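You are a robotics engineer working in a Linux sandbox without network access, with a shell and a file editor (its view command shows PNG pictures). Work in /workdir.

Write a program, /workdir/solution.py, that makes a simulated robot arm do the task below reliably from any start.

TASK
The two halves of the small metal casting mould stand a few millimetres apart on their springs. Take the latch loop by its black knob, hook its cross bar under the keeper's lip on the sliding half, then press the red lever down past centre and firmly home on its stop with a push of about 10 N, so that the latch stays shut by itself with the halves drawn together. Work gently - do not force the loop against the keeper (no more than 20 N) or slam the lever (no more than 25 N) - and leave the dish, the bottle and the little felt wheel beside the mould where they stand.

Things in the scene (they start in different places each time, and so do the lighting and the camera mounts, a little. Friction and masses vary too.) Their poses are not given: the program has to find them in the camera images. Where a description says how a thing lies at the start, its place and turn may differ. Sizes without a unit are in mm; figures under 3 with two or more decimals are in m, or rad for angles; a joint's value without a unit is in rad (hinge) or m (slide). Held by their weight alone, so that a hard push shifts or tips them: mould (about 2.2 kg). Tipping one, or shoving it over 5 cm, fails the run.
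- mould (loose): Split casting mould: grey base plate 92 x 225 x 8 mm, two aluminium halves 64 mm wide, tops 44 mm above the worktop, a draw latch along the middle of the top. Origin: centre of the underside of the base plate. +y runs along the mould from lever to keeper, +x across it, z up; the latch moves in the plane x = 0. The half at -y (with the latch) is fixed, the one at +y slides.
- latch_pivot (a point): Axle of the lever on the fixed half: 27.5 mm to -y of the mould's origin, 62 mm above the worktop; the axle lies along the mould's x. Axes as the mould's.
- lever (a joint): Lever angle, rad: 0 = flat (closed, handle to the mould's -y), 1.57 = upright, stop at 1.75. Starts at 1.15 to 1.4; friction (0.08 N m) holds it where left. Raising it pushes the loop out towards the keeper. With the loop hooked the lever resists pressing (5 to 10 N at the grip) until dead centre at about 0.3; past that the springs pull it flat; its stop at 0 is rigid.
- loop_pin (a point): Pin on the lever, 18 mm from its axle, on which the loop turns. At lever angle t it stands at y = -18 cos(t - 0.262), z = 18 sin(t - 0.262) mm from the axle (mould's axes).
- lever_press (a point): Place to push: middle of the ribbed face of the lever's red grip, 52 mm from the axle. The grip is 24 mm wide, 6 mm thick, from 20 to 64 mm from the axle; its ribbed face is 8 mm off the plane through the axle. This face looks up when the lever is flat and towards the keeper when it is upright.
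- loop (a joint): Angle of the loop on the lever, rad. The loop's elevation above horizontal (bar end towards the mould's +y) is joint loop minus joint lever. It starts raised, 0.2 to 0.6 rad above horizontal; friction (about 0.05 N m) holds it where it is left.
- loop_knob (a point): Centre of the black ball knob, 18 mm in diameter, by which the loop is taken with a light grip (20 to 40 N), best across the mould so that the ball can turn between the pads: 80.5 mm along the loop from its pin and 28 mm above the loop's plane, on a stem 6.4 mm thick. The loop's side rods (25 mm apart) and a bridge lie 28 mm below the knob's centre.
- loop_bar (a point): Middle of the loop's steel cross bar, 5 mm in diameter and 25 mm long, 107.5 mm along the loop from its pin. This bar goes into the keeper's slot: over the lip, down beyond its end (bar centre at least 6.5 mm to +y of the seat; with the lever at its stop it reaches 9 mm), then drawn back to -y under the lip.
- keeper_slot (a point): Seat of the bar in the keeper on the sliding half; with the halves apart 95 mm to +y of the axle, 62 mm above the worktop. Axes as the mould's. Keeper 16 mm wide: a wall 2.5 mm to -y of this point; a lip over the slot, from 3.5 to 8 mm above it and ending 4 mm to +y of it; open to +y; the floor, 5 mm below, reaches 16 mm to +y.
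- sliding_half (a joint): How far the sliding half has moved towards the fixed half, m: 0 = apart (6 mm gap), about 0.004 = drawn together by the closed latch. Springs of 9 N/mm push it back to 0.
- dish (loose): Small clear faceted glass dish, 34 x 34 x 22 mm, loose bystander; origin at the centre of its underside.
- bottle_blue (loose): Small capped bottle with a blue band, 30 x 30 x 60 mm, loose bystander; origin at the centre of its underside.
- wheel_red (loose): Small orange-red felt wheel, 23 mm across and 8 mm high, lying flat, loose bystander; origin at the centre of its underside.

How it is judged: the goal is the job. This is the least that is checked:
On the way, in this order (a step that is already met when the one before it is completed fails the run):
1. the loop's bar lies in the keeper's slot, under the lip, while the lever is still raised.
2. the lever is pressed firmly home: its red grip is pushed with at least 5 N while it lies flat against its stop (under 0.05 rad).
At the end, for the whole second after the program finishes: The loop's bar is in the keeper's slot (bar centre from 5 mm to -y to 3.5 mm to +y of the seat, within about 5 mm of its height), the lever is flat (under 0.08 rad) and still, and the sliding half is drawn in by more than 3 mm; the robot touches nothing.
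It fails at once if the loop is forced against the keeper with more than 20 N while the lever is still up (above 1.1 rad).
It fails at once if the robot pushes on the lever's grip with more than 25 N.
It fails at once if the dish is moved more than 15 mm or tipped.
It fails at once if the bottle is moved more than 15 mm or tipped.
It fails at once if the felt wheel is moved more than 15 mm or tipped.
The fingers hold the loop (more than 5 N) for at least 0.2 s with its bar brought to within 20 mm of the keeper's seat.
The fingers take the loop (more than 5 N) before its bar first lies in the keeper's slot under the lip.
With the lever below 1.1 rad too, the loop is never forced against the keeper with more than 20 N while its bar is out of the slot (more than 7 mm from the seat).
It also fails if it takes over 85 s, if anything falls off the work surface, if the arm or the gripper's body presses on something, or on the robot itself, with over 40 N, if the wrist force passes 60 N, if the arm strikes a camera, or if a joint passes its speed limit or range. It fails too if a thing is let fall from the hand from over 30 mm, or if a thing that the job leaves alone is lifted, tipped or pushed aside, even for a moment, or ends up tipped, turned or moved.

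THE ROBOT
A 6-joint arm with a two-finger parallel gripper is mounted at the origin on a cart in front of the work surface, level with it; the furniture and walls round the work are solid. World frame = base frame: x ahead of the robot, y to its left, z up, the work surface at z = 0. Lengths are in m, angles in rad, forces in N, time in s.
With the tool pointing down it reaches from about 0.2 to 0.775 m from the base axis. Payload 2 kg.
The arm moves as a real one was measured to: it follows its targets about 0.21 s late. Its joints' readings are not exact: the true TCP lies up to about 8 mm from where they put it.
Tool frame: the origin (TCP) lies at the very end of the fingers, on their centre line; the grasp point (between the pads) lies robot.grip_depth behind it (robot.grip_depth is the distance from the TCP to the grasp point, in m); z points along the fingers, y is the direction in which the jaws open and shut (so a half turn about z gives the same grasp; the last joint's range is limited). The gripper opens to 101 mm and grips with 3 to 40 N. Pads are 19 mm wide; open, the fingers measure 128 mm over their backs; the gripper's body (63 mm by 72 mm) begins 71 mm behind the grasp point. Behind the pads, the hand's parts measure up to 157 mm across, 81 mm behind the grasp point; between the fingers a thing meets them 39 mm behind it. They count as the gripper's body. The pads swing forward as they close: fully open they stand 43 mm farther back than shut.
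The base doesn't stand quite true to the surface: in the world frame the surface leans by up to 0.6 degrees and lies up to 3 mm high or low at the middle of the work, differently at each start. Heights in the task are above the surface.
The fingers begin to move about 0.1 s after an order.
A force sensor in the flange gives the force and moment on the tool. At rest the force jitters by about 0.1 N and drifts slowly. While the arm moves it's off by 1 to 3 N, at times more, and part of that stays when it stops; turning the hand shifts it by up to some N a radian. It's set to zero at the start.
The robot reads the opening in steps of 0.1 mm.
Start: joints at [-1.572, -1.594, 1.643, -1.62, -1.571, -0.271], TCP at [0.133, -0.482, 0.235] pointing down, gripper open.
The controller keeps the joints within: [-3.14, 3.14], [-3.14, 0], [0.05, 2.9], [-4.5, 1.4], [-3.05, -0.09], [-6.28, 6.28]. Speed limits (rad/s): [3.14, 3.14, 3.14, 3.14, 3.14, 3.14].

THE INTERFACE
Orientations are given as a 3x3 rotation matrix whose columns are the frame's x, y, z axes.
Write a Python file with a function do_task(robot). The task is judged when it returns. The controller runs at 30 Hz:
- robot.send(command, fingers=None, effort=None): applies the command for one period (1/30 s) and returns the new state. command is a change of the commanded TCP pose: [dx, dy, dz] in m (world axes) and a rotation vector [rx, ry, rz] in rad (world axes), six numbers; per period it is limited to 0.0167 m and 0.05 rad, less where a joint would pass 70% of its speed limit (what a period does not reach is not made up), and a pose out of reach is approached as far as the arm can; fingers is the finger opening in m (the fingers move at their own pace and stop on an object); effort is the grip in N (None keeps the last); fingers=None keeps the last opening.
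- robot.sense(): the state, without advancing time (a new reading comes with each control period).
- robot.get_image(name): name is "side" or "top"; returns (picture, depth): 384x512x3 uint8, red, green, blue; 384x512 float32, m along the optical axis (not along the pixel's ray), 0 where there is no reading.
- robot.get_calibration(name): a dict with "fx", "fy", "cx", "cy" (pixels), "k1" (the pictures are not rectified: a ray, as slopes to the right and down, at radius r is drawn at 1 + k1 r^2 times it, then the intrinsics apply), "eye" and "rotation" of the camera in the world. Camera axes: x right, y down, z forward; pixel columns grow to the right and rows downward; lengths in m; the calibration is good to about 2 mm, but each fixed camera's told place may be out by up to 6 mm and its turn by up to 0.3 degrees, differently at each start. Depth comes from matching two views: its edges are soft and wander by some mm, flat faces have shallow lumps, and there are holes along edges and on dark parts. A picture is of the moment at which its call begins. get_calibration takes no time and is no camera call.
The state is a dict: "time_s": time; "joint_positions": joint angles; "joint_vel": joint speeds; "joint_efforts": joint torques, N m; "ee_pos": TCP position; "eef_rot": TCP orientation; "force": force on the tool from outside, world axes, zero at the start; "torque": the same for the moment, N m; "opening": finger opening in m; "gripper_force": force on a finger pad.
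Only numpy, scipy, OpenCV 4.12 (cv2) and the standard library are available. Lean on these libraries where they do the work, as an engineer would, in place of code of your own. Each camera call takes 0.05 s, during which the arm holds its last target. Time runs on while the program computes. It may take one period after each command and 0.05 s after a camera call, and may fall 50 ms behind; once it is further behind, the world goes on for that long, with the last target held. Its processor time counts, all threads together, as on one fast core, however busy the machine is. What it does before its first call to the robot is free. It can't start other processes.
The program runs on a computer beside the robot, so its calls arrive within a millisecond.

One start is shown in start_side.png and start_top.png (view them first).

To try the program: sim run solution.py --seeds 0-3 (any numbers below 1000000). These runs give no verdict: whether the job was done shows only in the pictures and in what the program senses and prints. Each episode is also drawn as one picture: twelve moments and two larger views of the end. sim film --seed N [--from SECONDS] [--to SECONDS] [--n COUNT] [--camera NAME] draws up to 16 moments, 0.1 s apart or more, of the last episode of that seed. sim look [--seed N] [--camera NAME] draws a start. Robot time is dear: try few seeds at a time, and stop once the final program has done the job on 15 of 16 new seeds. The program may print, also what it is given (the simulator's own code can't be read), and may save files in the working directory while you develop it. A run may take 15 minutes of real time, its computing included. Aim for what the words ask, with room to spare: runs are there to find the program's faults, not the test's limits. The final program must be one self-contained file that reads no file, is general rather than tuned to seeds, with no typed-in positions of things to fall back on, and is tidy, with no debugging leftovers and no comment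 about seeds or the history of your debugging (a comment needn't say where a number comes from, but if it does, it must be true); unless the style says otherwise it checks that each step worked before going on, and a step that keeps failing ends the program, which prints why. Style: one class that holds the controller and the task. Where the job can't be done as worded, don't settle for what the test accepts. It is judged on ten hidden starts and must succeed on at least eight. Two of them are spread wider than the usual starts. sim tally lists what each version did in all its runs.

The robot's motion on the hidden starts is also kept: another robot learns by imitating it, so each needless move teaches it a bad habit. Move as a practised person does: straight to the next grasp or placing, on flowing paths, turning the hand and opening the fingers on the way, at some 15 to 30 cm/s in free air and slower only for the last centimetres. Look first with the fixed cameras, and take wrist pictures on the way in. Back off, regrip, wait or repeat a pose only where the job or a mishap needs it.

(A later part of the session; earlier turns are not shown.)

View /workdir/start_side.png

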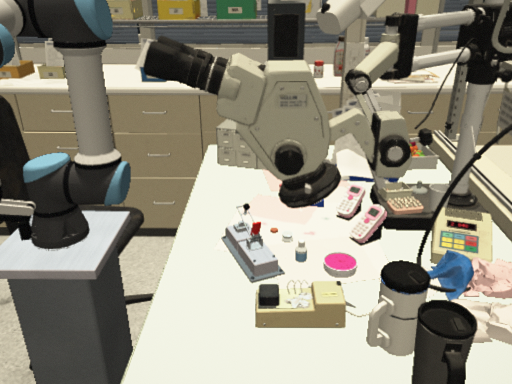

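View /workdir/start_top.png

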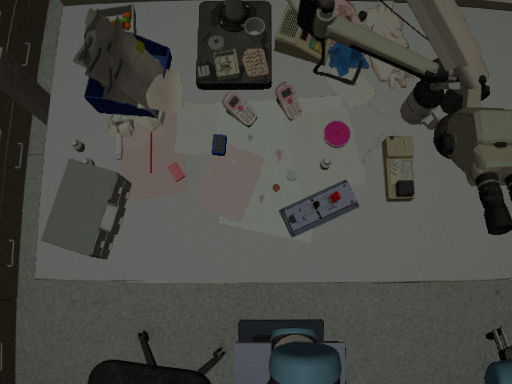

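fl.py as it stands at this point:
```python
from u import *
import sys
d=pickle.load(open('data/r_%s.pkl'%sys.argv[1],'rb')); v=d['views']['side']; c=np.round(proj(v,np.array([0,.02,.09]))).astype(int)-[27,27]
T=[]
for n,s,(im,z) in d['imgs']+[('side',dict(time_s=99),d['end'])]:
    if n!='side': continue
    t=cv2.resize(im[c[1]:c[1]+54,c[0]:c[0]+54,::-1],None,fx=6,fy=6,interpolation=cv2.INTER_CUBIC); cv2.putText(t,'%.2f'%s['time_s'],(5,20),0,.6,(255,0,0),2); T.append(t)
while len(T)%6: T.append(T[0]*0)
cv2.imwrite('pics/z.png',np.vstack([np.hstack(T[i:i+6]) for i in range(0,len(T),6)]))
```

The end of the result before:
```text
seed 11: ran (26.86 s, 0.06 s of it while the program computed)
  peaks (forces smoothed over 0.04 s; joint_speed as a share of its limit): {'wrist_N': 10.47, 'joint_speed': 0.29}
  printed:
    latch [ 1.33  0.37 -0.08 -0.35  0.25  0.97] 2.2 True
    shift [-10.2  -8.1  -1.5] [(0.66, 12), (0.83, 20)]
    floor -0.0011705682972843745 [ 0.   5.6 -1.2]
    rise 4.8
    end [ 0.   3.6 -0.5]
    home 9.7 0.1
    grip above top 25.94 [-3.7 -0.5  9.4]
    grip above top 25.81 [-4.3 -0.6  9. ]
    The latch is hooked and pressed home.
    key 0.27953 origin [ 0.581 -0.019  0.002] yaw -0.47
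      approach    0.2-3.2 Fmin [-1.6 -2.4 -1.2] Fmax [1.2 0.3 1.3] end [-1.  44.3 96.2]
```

```bash
cd /workdir; sed -n '1,65p;/# ---- Moving/,$p' solution.py; awk 'length>120' solution.py; grep -n -i -e print -e seed solution.py
```

```bash
cd /workdir; sim run solution.py --seeds 1000-1015 | tee fin.txt | grep -v printed:
```

```text
"""Hook the draw latch of the casting mould and press its lever home.

Points and forces are in the mould's frame unless they are said to be in the world's.
"""
from collections import deque, namedtuple

import cv2
import numpy as np
from scipy.interpolate import BPoly
from scipy.ndimage import map_coordinates
from scipy.optimize import least_squares
from scipy.spatial.transform import Rotation

MM = 1e-3
DT = 1 / 30
X, Y, Z = np.eye(3)

# The mould.
PLATE = np.array([92, 225, 8]) * MM
HALVES = np.array([64, 205, 44]) * MM
AXLE = np.array([0, -27.5, 62]) * MM
SEAT = AXLE + 95 * MM * Y
BAR_ON_FLOOR, SLOT_PLAY, LIP_END = -2.5 * MM, 3.5 * MM, 4 * MM
CRANK, CRANK_PHASE = 18 * MM, 0.262
LOOP = 107.5 * MM
KNOB_ALONG, KNOB_ABOVE, KNOB_RADIUS = 80.5 * MM, 28 * MM, 9 * MM
GRIP_SPAN, GRIP_FACES, GRIP_WIDTH = (20 * MM, 64 * MM), (2 * MM, 8 * MM), 24 * MM

# The hand.
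DOWN = np.array([[0.0, -1, 0], [-1, 0, 0], [0, 0, -1]])  # pointing down, jaws across the mould
PAD_WIDTH, TIP_BACK_WIDTH, TIP_THICKNESS = 19 * MM, 14 * MM, 11.5 * MM
LOOK_OPENING, LOOK_SETBACK = 50 * MM, 10.3 * MM  # opened so far, the tips are seen this far behind the TCP
CLEAR_OPENING = 32 * MM

# The job.
ENTRY = SEAT + np.array([0, 7.7, 12]) * MM  # the bar starts down past the lip's end from here
ROCK_LOW, ROCK_HIGH = 1.1 * MM, 3.1 * MM  # over the floor; halted here, the bar runs on to just clear floor and lip
GRIP_FORCE, DRAW_FORCE, TOUCH_FORCE, HOME_FORCE = 25, 3.3, 3.5, 10
ATTEMPTS = 3

Sight = namedtuple("Sight", "view grey points normals on_end weights")


class StepFailed(Exception):
    """A step did not have the effect it should have."""


class LatchCloser:
    """Finds the latch with the fixed cameras, then hooks and closes it by feel."""

    def __init__(self, robot):
        self.robot = robot
        self.state = robot.sense()
        self.target_pos, self.target_rot = self.state["ee_pos"], self.state["eef_rot"]  # world
        self.lookout = None  # a world point on the way in from which the arm hides nothing
        self.origin, self.axes = np.zeros(3), np.eye(3)  # the mould's frame in the world
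        self.force_zero, self.last_forces = np.zeros(3), deque(maxlen=3)  # world
        self.views = {}  # the cameras' calibrations in the mould's frame
        self.lever = self.elevation = None  # the latch's angles
        self.lean = 0.0  # of the hand, from upright towards the lever
        self.hold = np.zeros(3)  # from the held knob to the TCP

    # ---- Latch geometry

    @staticmethod
    # ---- Moving

    def local(self, world_point):
        return (world_point - self.origin) @ self.axes

    def tcp(self):
        return self.local(self.state["ee_pos"])

    def target(self):
        return self.local(self.target_pos)

    def force(self):
        return (self.state["force"] - self.force_zero) @ self.axes

    def pointing(self):
        return np.sin(self.lean) * Y - np.cos(self.lean) * Z

    def command(self, point, rotation=None, fingers=None):
        """Send the TCP's target for one period; `rotation` is in the world."""
        position = self.origin + self.axes @ point
        rotation = self.target_rot if rotation is None else rotation
        turn = Rotation.from_matrix(rotation @ self.target_rot.T).as_rotvec()
        self.state = self.robot.send(np.r_[position - self.target_pos, turn], fingers, GRIP_FORCE)
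        self.target_pos, self.target_rot = position, rotation
        self.last_forces.append(self.state["force"])

    def tare(self):
        self.force_zero = np.mean(self.last_forces, 0)

    def halt(self, way, lead=0):
        """Cut the target's lead over the lagging arm, along a direction, down to `lead`."""
        self.command(self.target() + (lead - (self.target() - self.tcp()) @ way) * way)

    @staticmethod
    def curve(*controls):
        """Points along a Bezier curve."""
        return BPoly(np.array(controls)[:, None], [0, 1])(np.linspace(0, 1, 60))

    @staticmethod
    def pace(path, speed, ramp):
        """Yield (point, share done) for each period along a path, easing in and out over `ramp` seconds."""
        along = np.r_[0, np.linalg.norm(np.diff(path, axis=0), axis=1).cumsum()]
        cruise = np.ones(int(along[-1] / (speed * DT)) + 1)
        speeds = np.convolve(cruise, np.hanning(round(ramp / DT) + 2)[1:-1])
        for share in speeds.cumsum() / speeds.sum():
            yield np.array([np.interp(share * along[-1], along, axis) for axis in path.T]), share

    def travel(self, path, speed, ramp, fingers=None, after=0, turn_late=False):
        """Follow a path in free air, turning to `self.lean`; the fingers move once the share `after` is done."""
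        start = self.target_rot
        end = self.axes @ Rotation.from_rotvec(self.lean * X).as_matrix() @ DOWN
        turn = Rotation.from_matrix(end @ start.T).as_rotvec()
        for point, share in self.pace(path, speed, ramp):
            rotation = Rotation.from_rotvec((share**2 if turn_late else share) * turn).as_matrix() @ start
            self.command(point, rotation, fingers if share > after else None)

    # ---- The job

    def approach(self):
        """Come to just above the knob, with the hand leaning so that both cameras see the fingertips."""
        knob = self.knob_at(self.lever, self.elevation)
        _, y, z = knob - self.views["top"]["eye"]
        self.lean = 0.33 + np.arctan2(y, -z)
        start, base = self.target(), self.local(np.zeros(3))
        aside = np.sign(base[0]) * X
        hovers = knob - 25 * MM * self.pointing() + np.arange(0, 80, 5)[:, None] * MM * aside
        hover = hovers[self.in_sight(self.views["side"], hovers + 15 * MM * (aside + Z)).argmax()]
        # Bowing in towards the base and leaning late keep the wrist away from what hangs over the worktop.
        middle = (start + hover) / 2
        middle += 0.33 * np.linalg.norm(hover - start) * (base - middle) * [1, 1, 0]
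        path = self.curve(start, middle, hover - 60 * MM * self.pointing(), hover)
        if self.lookout is None:
            self.lookout = self.origin + self.axes @ path[len(path) // 3]
        self.travel(path, 0.29, 0.6, LOOK_OPENING, turn_late=True)
        for _ in range(3):
            self.command(hover)
        self.sight_fingers()

    def looks_hooked(self):
        _, out, up = self.on_loop(self.lever, self.elevation, LOOP) - SEAT
        return out < LIP_END + 1 * MM and up < 5 * MM

    def holds_knob(self):
        return self.state["gripper_force"] > GRIP_FORCE / 2 and 13 * MM < self.state["opening"] < 20 * MM

    def take_knob(self):
        """Come down round the knob and close on it, giving way sideways."""
        knob = self.knob_at(self.lever, self.elevation)
        self.hold = self.robot.grip_depth * self.pointing()
        path = self.curve(self.target(), knob - 1.5 * self.hold, knob - self.hold, knob + self.hold)
        self.travel(path, 0.1, 0.3, CLEAR_OPENING, after=0.75)
        for period in range(7):
            self.command(path[-1], fingers=0 if period > 3 else None)
        self.tare()
        gripped = 0
        for _ in range(30):
            self.command(self.target() + 0.02 * MM * self.force()[0] * X)
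            gripped += self.holds_knob()
            if gripped == 2:
                return
        raise StepFailed("the fingers missed the knob")

    def swing_out(self, bar):
        """Carry the bar to a point, raising the lever through the loop.

        The mould slides more easily than the two hinges turn against each other,
        so the loop is raised on its pin, if it must be, before the lever moves.
        """
        (lever, elevation), end = self.held_angles(), self.angles_for(bar, LOOP)
        raised = lever, max(elevation, sum(end) - lever)
        angles = np.vstack([np.linspace((lever, elevation), raised, 5), np.linspace(raised, end, 30)])
        path = self.knob_at(angles[:, :1], angles[:, 1:]) + self.hold
        for point, _ in self.pace(path, 0.06, 0.4):
            self.command(point + (self.target()[0] + 0.015 * MM * self.force()[0]) * X)
            if np.linalg.norm(self.force()) > 10 or not self.holds_knob():
                raise StepFailed("the loop caught or slipped on its way to the keeper")

    def stroke(self, sign, height, slow_from=None, draw=DRAW_FORCE, touch=TOUCH_FORCE):
        """Move the bar up (+1) or down (-1) to `height`, drawing it lightly back.

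        Going up, the loop and the lever turn as one about the axle; going down, the loop turns on its pin.
        Returns the height at which the bar touched something, or None if it did not.
        """
        for _ in range(150):
            pivot = AXLE if sign > 0 else self.on_loop(*self.held_angles(), 0)
            way = sign * np.cross(X, self.tcp() - self.hold - pivot)
            way /= np.linalg.norm(way)
            force, reached = self.force(), self.bar_height()
            if np.linalg.norm(force) > 16 or not self.holds_knob():
                break
            touched = -force @ way > touch
            if touched or sign * (reached - height) > 0:
                self.halt(way)
                return reached if touched else None
            speed = 4 * MM if slow_from is not None and sign * (reached - slow_from) > 0 else 9 * MM
            self.command(self.target() + speed * DT * way + (force - draw * Y) * [0.015 * MM, 0.022 * MM, 0])
        raise StepFailed("the loop jammed or slipped at the keeper")

    def lower_bar(self):
        """Take the bar over the lip and down beyond its end; returns the height at which it met the floor."""
        for farther in (0, 1.5 * MM, 3 * MM):
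            self.swing_out(ENTRY + farther * Y)
            floor = self.stroke(-1, BAR_ON_FLOOR - 6 * MM, slow_from=3 * MM, draw=1.5, touch=4.5)
            if floor is None:
                raise StepFailed("the bar did not meet the keeper's floor")
            if floor < 4 * MM:
                return floor
        raise StepFailed("the bar keeps landing on the keeper's lip")

    def draw_bar(self, floor):
        """Walk the bar back under the lip by rocking it within the slot's play.

        A straight pull would drag the mould over the worktop instead of turning the lever.
        Each rock gains about half a millimetre, and the lip must be felt over the bar.
        """
        for _ in range(6):
            lip = self.stroke(+1, floor + 2 * SLOT_PLAY, slow_from=floor + SLOT_PLAY / 2)
            self.stroke(-1, floor + ROCK_LOW)
            if lip is not None and lip - floor < 1.5 * SLOT_PLAY:
                break
        else:
            raise StepFailed("the bar does not come under the keeper's lip")
        for _ in range(2):
            self.stroke(+1, floor + ROCK_HIGH)
            self.stroke(-1, floor + ROCK_LOW)

    def let_go(self):
        for _ in range(15):
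            self.command(self.target(), fingers=CLEAR_OPENING)
            if self.state["opening"] > 2 * KNOB_RADIUS:
                return True
        return False

    def hook(self):
        self.take_knob()
        floor = self.lower_bar()
        self.draw_bar(floor)
        if not self.let_go():
            raise StepFailed("the fingers do not open")
        self.lever, self.elevation = self.angles_for(SEAT + LIP_END * Y + BAR_ON_FLOOR * Z, LOOP)
        # The touch on the floor gives the mould's height better than the cameras do.
        self.origin = self.origin + self.axes[:, 2] * (floor - BAR_ON_FLOOR) * KNOB_ALONG / LOOP

    def pressing_point(self, lever, gap=0):
        """TCP for the leading edge of the shut fingertips to lie on the grip's ribbed face.

        The edge creeps towards the axle as the lever falls, so its friction bears the mould down, not along.
        """
        return self.on_lever(lever, (54 + 2 * lever) * MM, GRIP_FACES[1] + gap) + PAD_WIDTH / 2 * Y

    def fold_lever(self):
        """Shut the fingers on the way to the lever and push it round, past dead centre."""
        start, ready = self.target(), self.pressing_point(self.lever, 7 * MM)
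        lifted = np.r_[start[:2], max(start[2], AXLE[2] + 52 * MM)]
        self.lean = 0.0
        self.travel(self.curve(start, lifted, ready + 25 * MM * Y + 5 * MM * Z, ready), 0.15, 0.4, 0, after=0.75)
        self.tare()
        angles = np.linspace(self.lever, 0.05, 40)
        arc = np.vstack([ready, self.pressing_point(angles[:, None])])
        resisted = self.lever < 0.9  # a lever that is already well down has no springs left to feel
        for point, _ in self.pace(arc, 0.06, 0.3):
            self.command(point)
            push = np.linalg.norm(self.force())
            if push > 18:
                raise StepFailed("the lever jammed")
            lever = angles[np.linalg.norm(arc[1:] - self.tcp(), axis=1).argmin()]
            resisted |= lever < 1.1 and push > 4
            if lever < 0.7 and not resisted:
                raise StepFailed("the lever does not feel the springs, so the loop is not hooked")

    def press_home(self):
        """Follow the lever down to its stop and push it there with HOME_FORCE."""
        stop = self.pressing_point(0)[2]
        idle = 3.0  # the sensor's reading out of contact: the least met on the way down
        touched, held = False, 0
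        for _ in range(180):
            idle = min(idle, (np.mean(self.last_forces, 0) - self.force_zero) @ self.axes[:, 2])
            push = self.force()[2] - idle
            if push > 18 or self.tcp()[2] < stop - 5 * MM:
                break
            if touched:
                self.command(self.target() + 0.007 * MM * (push - HOME_FORCE) * Z)
            elif push > TOUCH_FORCE and self.tcp()[2] < stop + 4 * MM:
                touched = True
                self.halt(-Z, lead=0.55 * MM)
            else:
                self.command(self.target() - 3 * MM * DT * Z)
            held += touched and abs(push - HOME_FORCE) < 1
            if held == 7:
                return
        raise StepFailed("the lever could not be pressed on its stop")

    def withdraw(self):
        """Lift off and see that the lever stays down by itself."""
        self.travel(self.curve(self.target(), self.target() + 60 * MM * Z), 0.15, 0.3)
        view = self.views["side"]
        if self.in_sight(view, self.grip_corners(0)).all():
            if self.spot_lever(view, self.robot.get_image("side")[0]) > 0.3:
                raise StepFailed("the lever came up again")

    def back_off(self):
        """Let go and clear the cameras' view of the mould."""
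        if self.lookout is None or np.linalg.norm(self.target_pos - self.lookout) < 10 * MM:
            return
        self.command(self.tcp())
        self.let_go()
        start = self.target()
        self.travel(self.curve(start, start + 0.15 * Z, start + 0.15 * Z, self.local(self.lookout)), 0.25, 0.5)

    def run(self):
        for attempt in range(1, ATTEMPTS + 1):
            try:
                self.survey()
                self.approach()
                if not self.looks_hooked():
                    self.hook()
                self.fold_lever()
                self.press_home()
                self.withdraw()
                print("The latch is hooked and pressed home.")
                return
            except StepFailed as why:
                print(f"Attempt {attempt} of {ATTEMPTS} failed: {why}.")
                self.back_off()
        print("Giving up.")


def do_task(robot):
    LatchCloser(robot).run()
619:                print("The latch is hooked and pressed home.")
622:                print(f"Attempt {attempt} of {ATTEMPTS} failed: {why}.")
624:        print("Giving up.")
```

```text
seed 1000: ran (16.66 s, 0.11 s of it while the program computed)
  peaks (forces smoothed over 0.04 s; joint_speed as a share of its limit): {'wrist_N': 10.6, 'joint_speed': 0.3}
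    The latch is hooked and pressed home.
seed 1001: ran (18.46 s, 0.11 s of it while the program computed)
  peaks (forces smoothed over 0.04 s; joint_speed as a share of its limit): {'wrist_N': 10.25, 'joint_speed': 0.25}
    The latch is hooked and pressed home.
seed 1002: ran (17.0 s, 0.12 s of it while the program computed)
  peaks (forces smoothed over 0.04 s; joint_speed as a share of its limit): {'wrist_N': 11.2, 'joint_speed': 0.29}
    The latch is hooked and pressed home.
seed 1003: ran (17.02 s, 0.11 s of it while the program computed)
  peaks (forces smoothed over 0.04 s; joint_speed as a share of its limit): {'wrist_N': 10.48, 'joint_speed': 0.24}
    The latch is hooked and pressed home.
seed 1004: ran (17.29 s, 0.28 s of it while the program computed)
  peaks (forces smoothed over 0.04 s; joint_speed as a share of its limit): {'wrist_N': 10.36, 'joint_speed': 0.27}
    The latch is hooked and pressed home.
seed 1005: ran (16.46 s, 0.17 s of it while the program computed)
  peaks (forces smoothed over 0.04 s; joint_speed as a share of its limit): {'wrist_N': 10.42, 'joint_speed': 0.24}
    The latch is hooked and pressed home.
seed 1006: ran (16.86 s, 0.11 s of it while the program computed)
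  peaks (forces smoothed over 0.04 s; joint_speed as a share of its limit): {'wrist_N': 11.19, 'joint_speed': 0.29}
    The latch is hooked and pressed home.
seed 1007: ran (16.69 s, 0.21 s of it while the program computed)
  peaks (forces smoothed over 0.04 s; joint_speed as a share of its limit): {'wrist_N': 10.9, 'joint_speed': 0.3}
    The latch is hooked and pressed home.
seed 1008: ran (17.32 s)
  peaks (forces smoothed over 0.04 s; joint_speed as a share of its limit): {'wrist_N': 10.17, 'joint_speed': 0.26}
    The latch is hooked and pressed home.
seed 1009: ran (17.06 s, 0.14 s of it while the program computed)
  peaks (forces smoothed over 0.04 s; joint_speed as a share of its limit): {'wrist_N': 10.39, 'joint_speed': 0.26}
    The latch is hooked and pressed home.
seed 1010: ran (18.38 s, 0.07 s of it while the program computed)
  peaks (forces smoothed over 0.04 s; joint_speed as a share of its limit): {'wrist_N': 10.86, 'joint_speed': 0.27}
    The latch is hooked and pressed home.
seed 1011: ran (16.57 s, 0.05 s of it while the program computed)
  peaks (forces smoothed over 0.04 s; joint_speed as a share of its limit): {'wrist_N': 10.89, 'joint_speed': 0.3}
    The latch is hooked and pressed home.
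seed 1012: ran (16.95 s)
  peaks (forces smoothed over 0.04 s; joint_speed as a share of its limit): {'wrist_N': 10.55, 'joint_speed': 0.25}
    The latch is hooked and pressed home.
seed 1013: ran (17.63 s, 0.15 s of it while the program computed)
  peaks (forces smoothed over 0.04 s; joint_speed as a share of its limit): {'wrist_N': 10.14, 'joint_speed': 0.26}
    The latch is hooked and pressed home.
seed 1014: ran (17.85 s)
  peaks (forces smoothed over 0.04 s; joint_speed as a share of its limit): {'wrist_N': 10.36, 'joint_speed': 0.23}
    The latch is hooked and pressed home.
seed 1015: ran (16.42 s, 0.07 s of it while the program computed)
  peaks (forces smoothed over 0.04 s; joint_speed as a share of its limit): {'wrist_N': 10.56, 'joint_speed': 0.31}
    The latch is hooked and pressed home.
seed 1000 drawn, picture: /workdir/pics/film_85_1000.png
seed 1001 drawn, picture: /workdir/pics/film_85_1001.png
seed 1002 drawn, picture: /workdir/pics/film_85_1002.png
seed 1003 drawn, picture: /workdir/pics/film_85_1003.png
seed 1004 drawn, picture: /workdir/pics/film_85_1004.png
seed 1005 drawn, picture: /workdir/pics/film_85_1005.png
seed 1006 drawn, picture: /workdir/pics/film_85_1006.png
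seed 1007 drawn, picture: /workdir/pics/film_85_1007.png
seed 1008 drawn, picture: /workdir/pics/film_85_1008.png
seed 1009 drawn, picture: /workdir/pics/film_85_1009.png
seed 1010 drawn, picture: /workdir/pics/film_85_1010.png
seed 1011 drawn, picture: /workdir/pics/film_85_1011.png
seed 1012 drawn, picture: /workdir/pics/film_85_1012.png
seed 1013 drawn, picture: /workdir/pics/film_85_1013.png
seed 1014 drawn, picture: /workdir/pics/film_85_1014.png
seed 1015 drawn, picture: /workdir/pics/film_85_1015.png
16 run
```

```bash
cd /workdir; python3 - <<'E'
import cv2,numpy as np
T=[]
for s in range(1000,1016):
    im=cv2.imread(f'pics/film_85_{s}.png'); big=im[675:,600:]; b=big.astype(int)
    m=(b[...,2]>170)&(b[...,1]<60)&(b[...,0]<60); m[:180]=0; m[:,390:]=0; m[:,:170]=0
    v,u=np.median(np.argwhere(m),0).astype(int)
    e=cv2.resize(big[v-55:v+50,u-55:u+95],None,fx=3,fy=3,interpolation=cv2.INTER_CUBIC)
    c=lambda t:cv2.resize(t[(v-55)//2:(v-55)//2+52,(u-55)//2:(u-55)//2+75],None,fx=3,fy=3,interpolation=cv2.INTER_CUBIC)
    cv2.putText(e,str(s),(5,20),0,.6,(255,0,0),2)
    T.append(np.vstack([e,np.hstack([c(im[:225,:300]),cv2.convertScaleAbs(cv2.absdiff(c(im[:225,:300]),c(im[450:675,900:])),alpha=3)])]))
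cv2.imwrite('pics/z.png',np.vstack([np.hstack(T[i:i+4]) for i in range(0,16,4)]))
E
sim tally | tail -25
```

View /workdir/pics/z.png

```text
versions 1-4: 11 runs
version 5, dev.py: 4 runs, on seeds 3-6; peak wrist force 7 N, highest fall 0 mm, largest shift of a thing to be left alone 0 mm
version 6, dev.py: 1 runs, on seeds 2; peak wrist force 17 N, highest fall 0 mm, largest shift of a thing to be left alone 0 mm
version 7, dev.py: 2 runs, on seeds 1-2; peak wrist force 16 N, highest fall 0 mm, largest shift of a thing to be left alone 0 mm
version 8, dev.py: 5 runs, on seeds 2-6; peak wrist force 4 N, highest fall 0 mm, largest shift of a thing to be left alone 0 mm
version 9, dev.py: 1 runs, on seeds 2; peak wrist force 11 N, highest fall 0 mm, largest shift of a thing to be left alone 0 mm
version 10, dev.py: 7 runs, on seeds 3-9; peak wrist force 12 N, highest fall 0 mm, largest shift of a thing to be left alone 0 mm
version 11, dev.py: 30 runs, on seeds 10-39; peak wrist force 0 N, highest fall 0 mm, largest shift of a thing to be left alone 0 mm
version 12, dev.py: 5 runs, on seeds 8,15,23,25,35; peak wrist force 11 N, highest fall 0 mm, largest shift of a thing to be left alone 0 mm
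version 13, dev.py: 1 runs, on seeds 11; peak wrist force 10 N, highest fall 0 mm, largest shift of a thing to be left alone 0 mm
version 14, dev.py: 1 runs, on seeds 14; peak wrist force 10 N, highest fall 0 mm, largest shift of a thing to be left alone 0 mm
version 15, dev.py: 1 runs, on seeds 11; peak wrist force 10 N, highest fall 0 mm, largest shift of a thing to be left alone 0 mm
version 16, solution.py as it stands: 16 runs, on seeds 1000-1015; peak wrist force 11 N, highest fall 0 mm, largest shift of a thing to be left alone 0 mm
```

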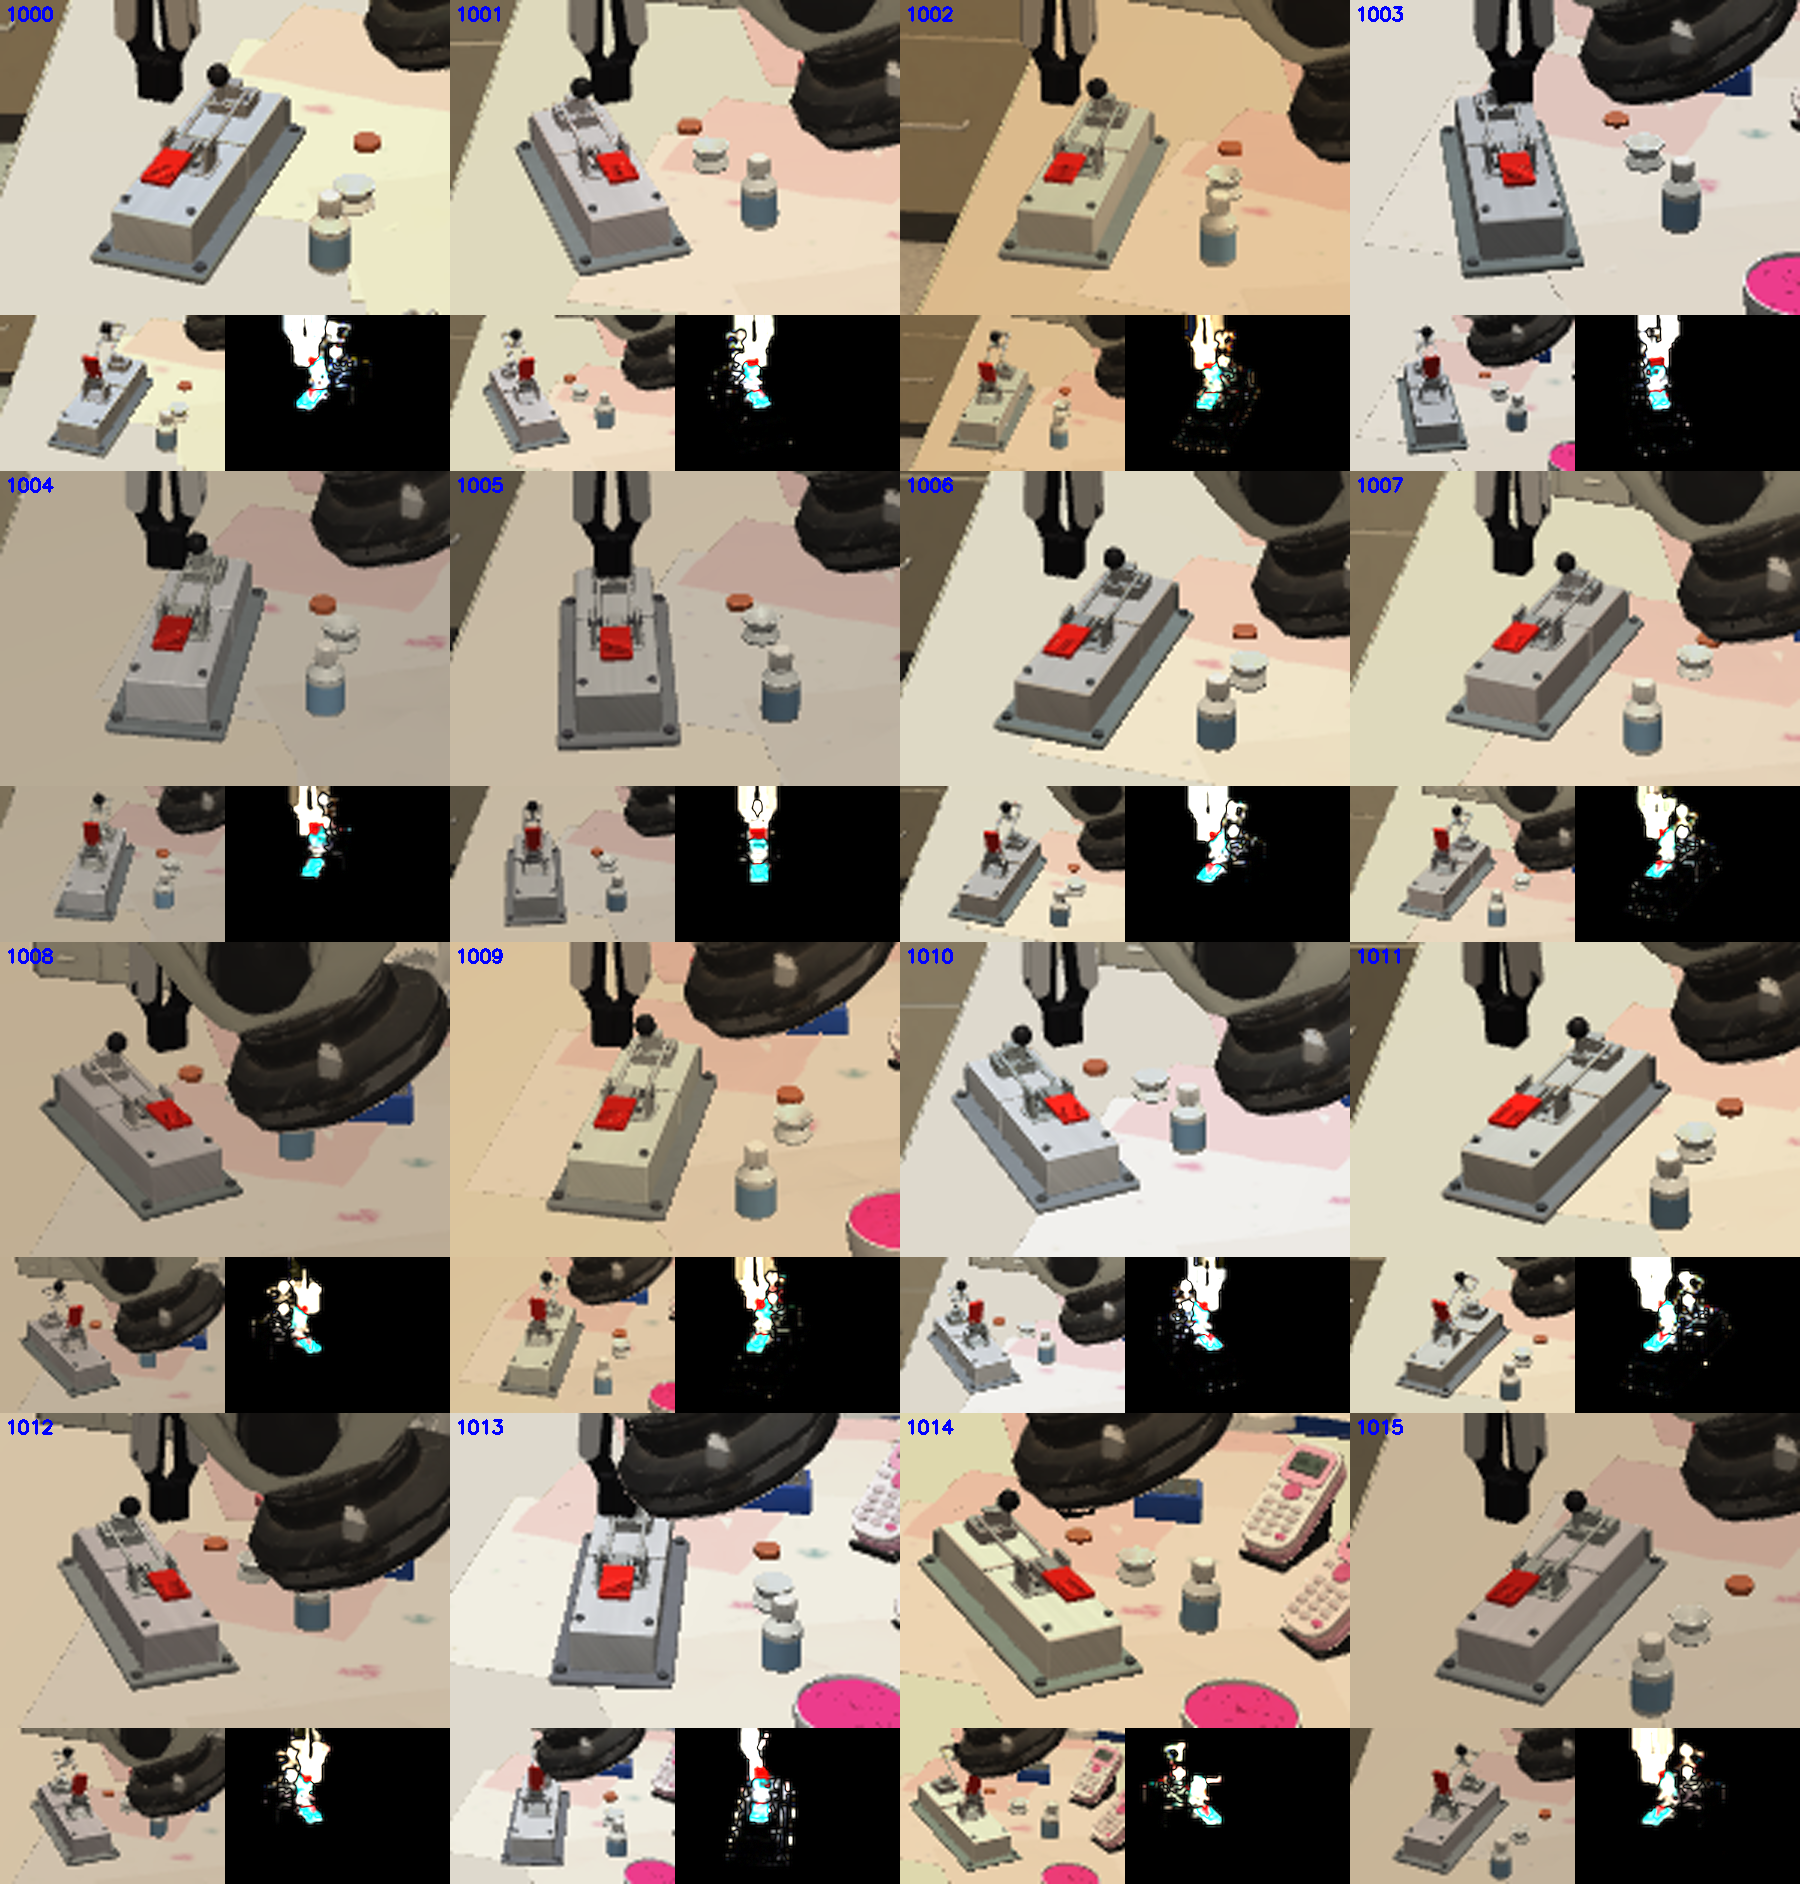

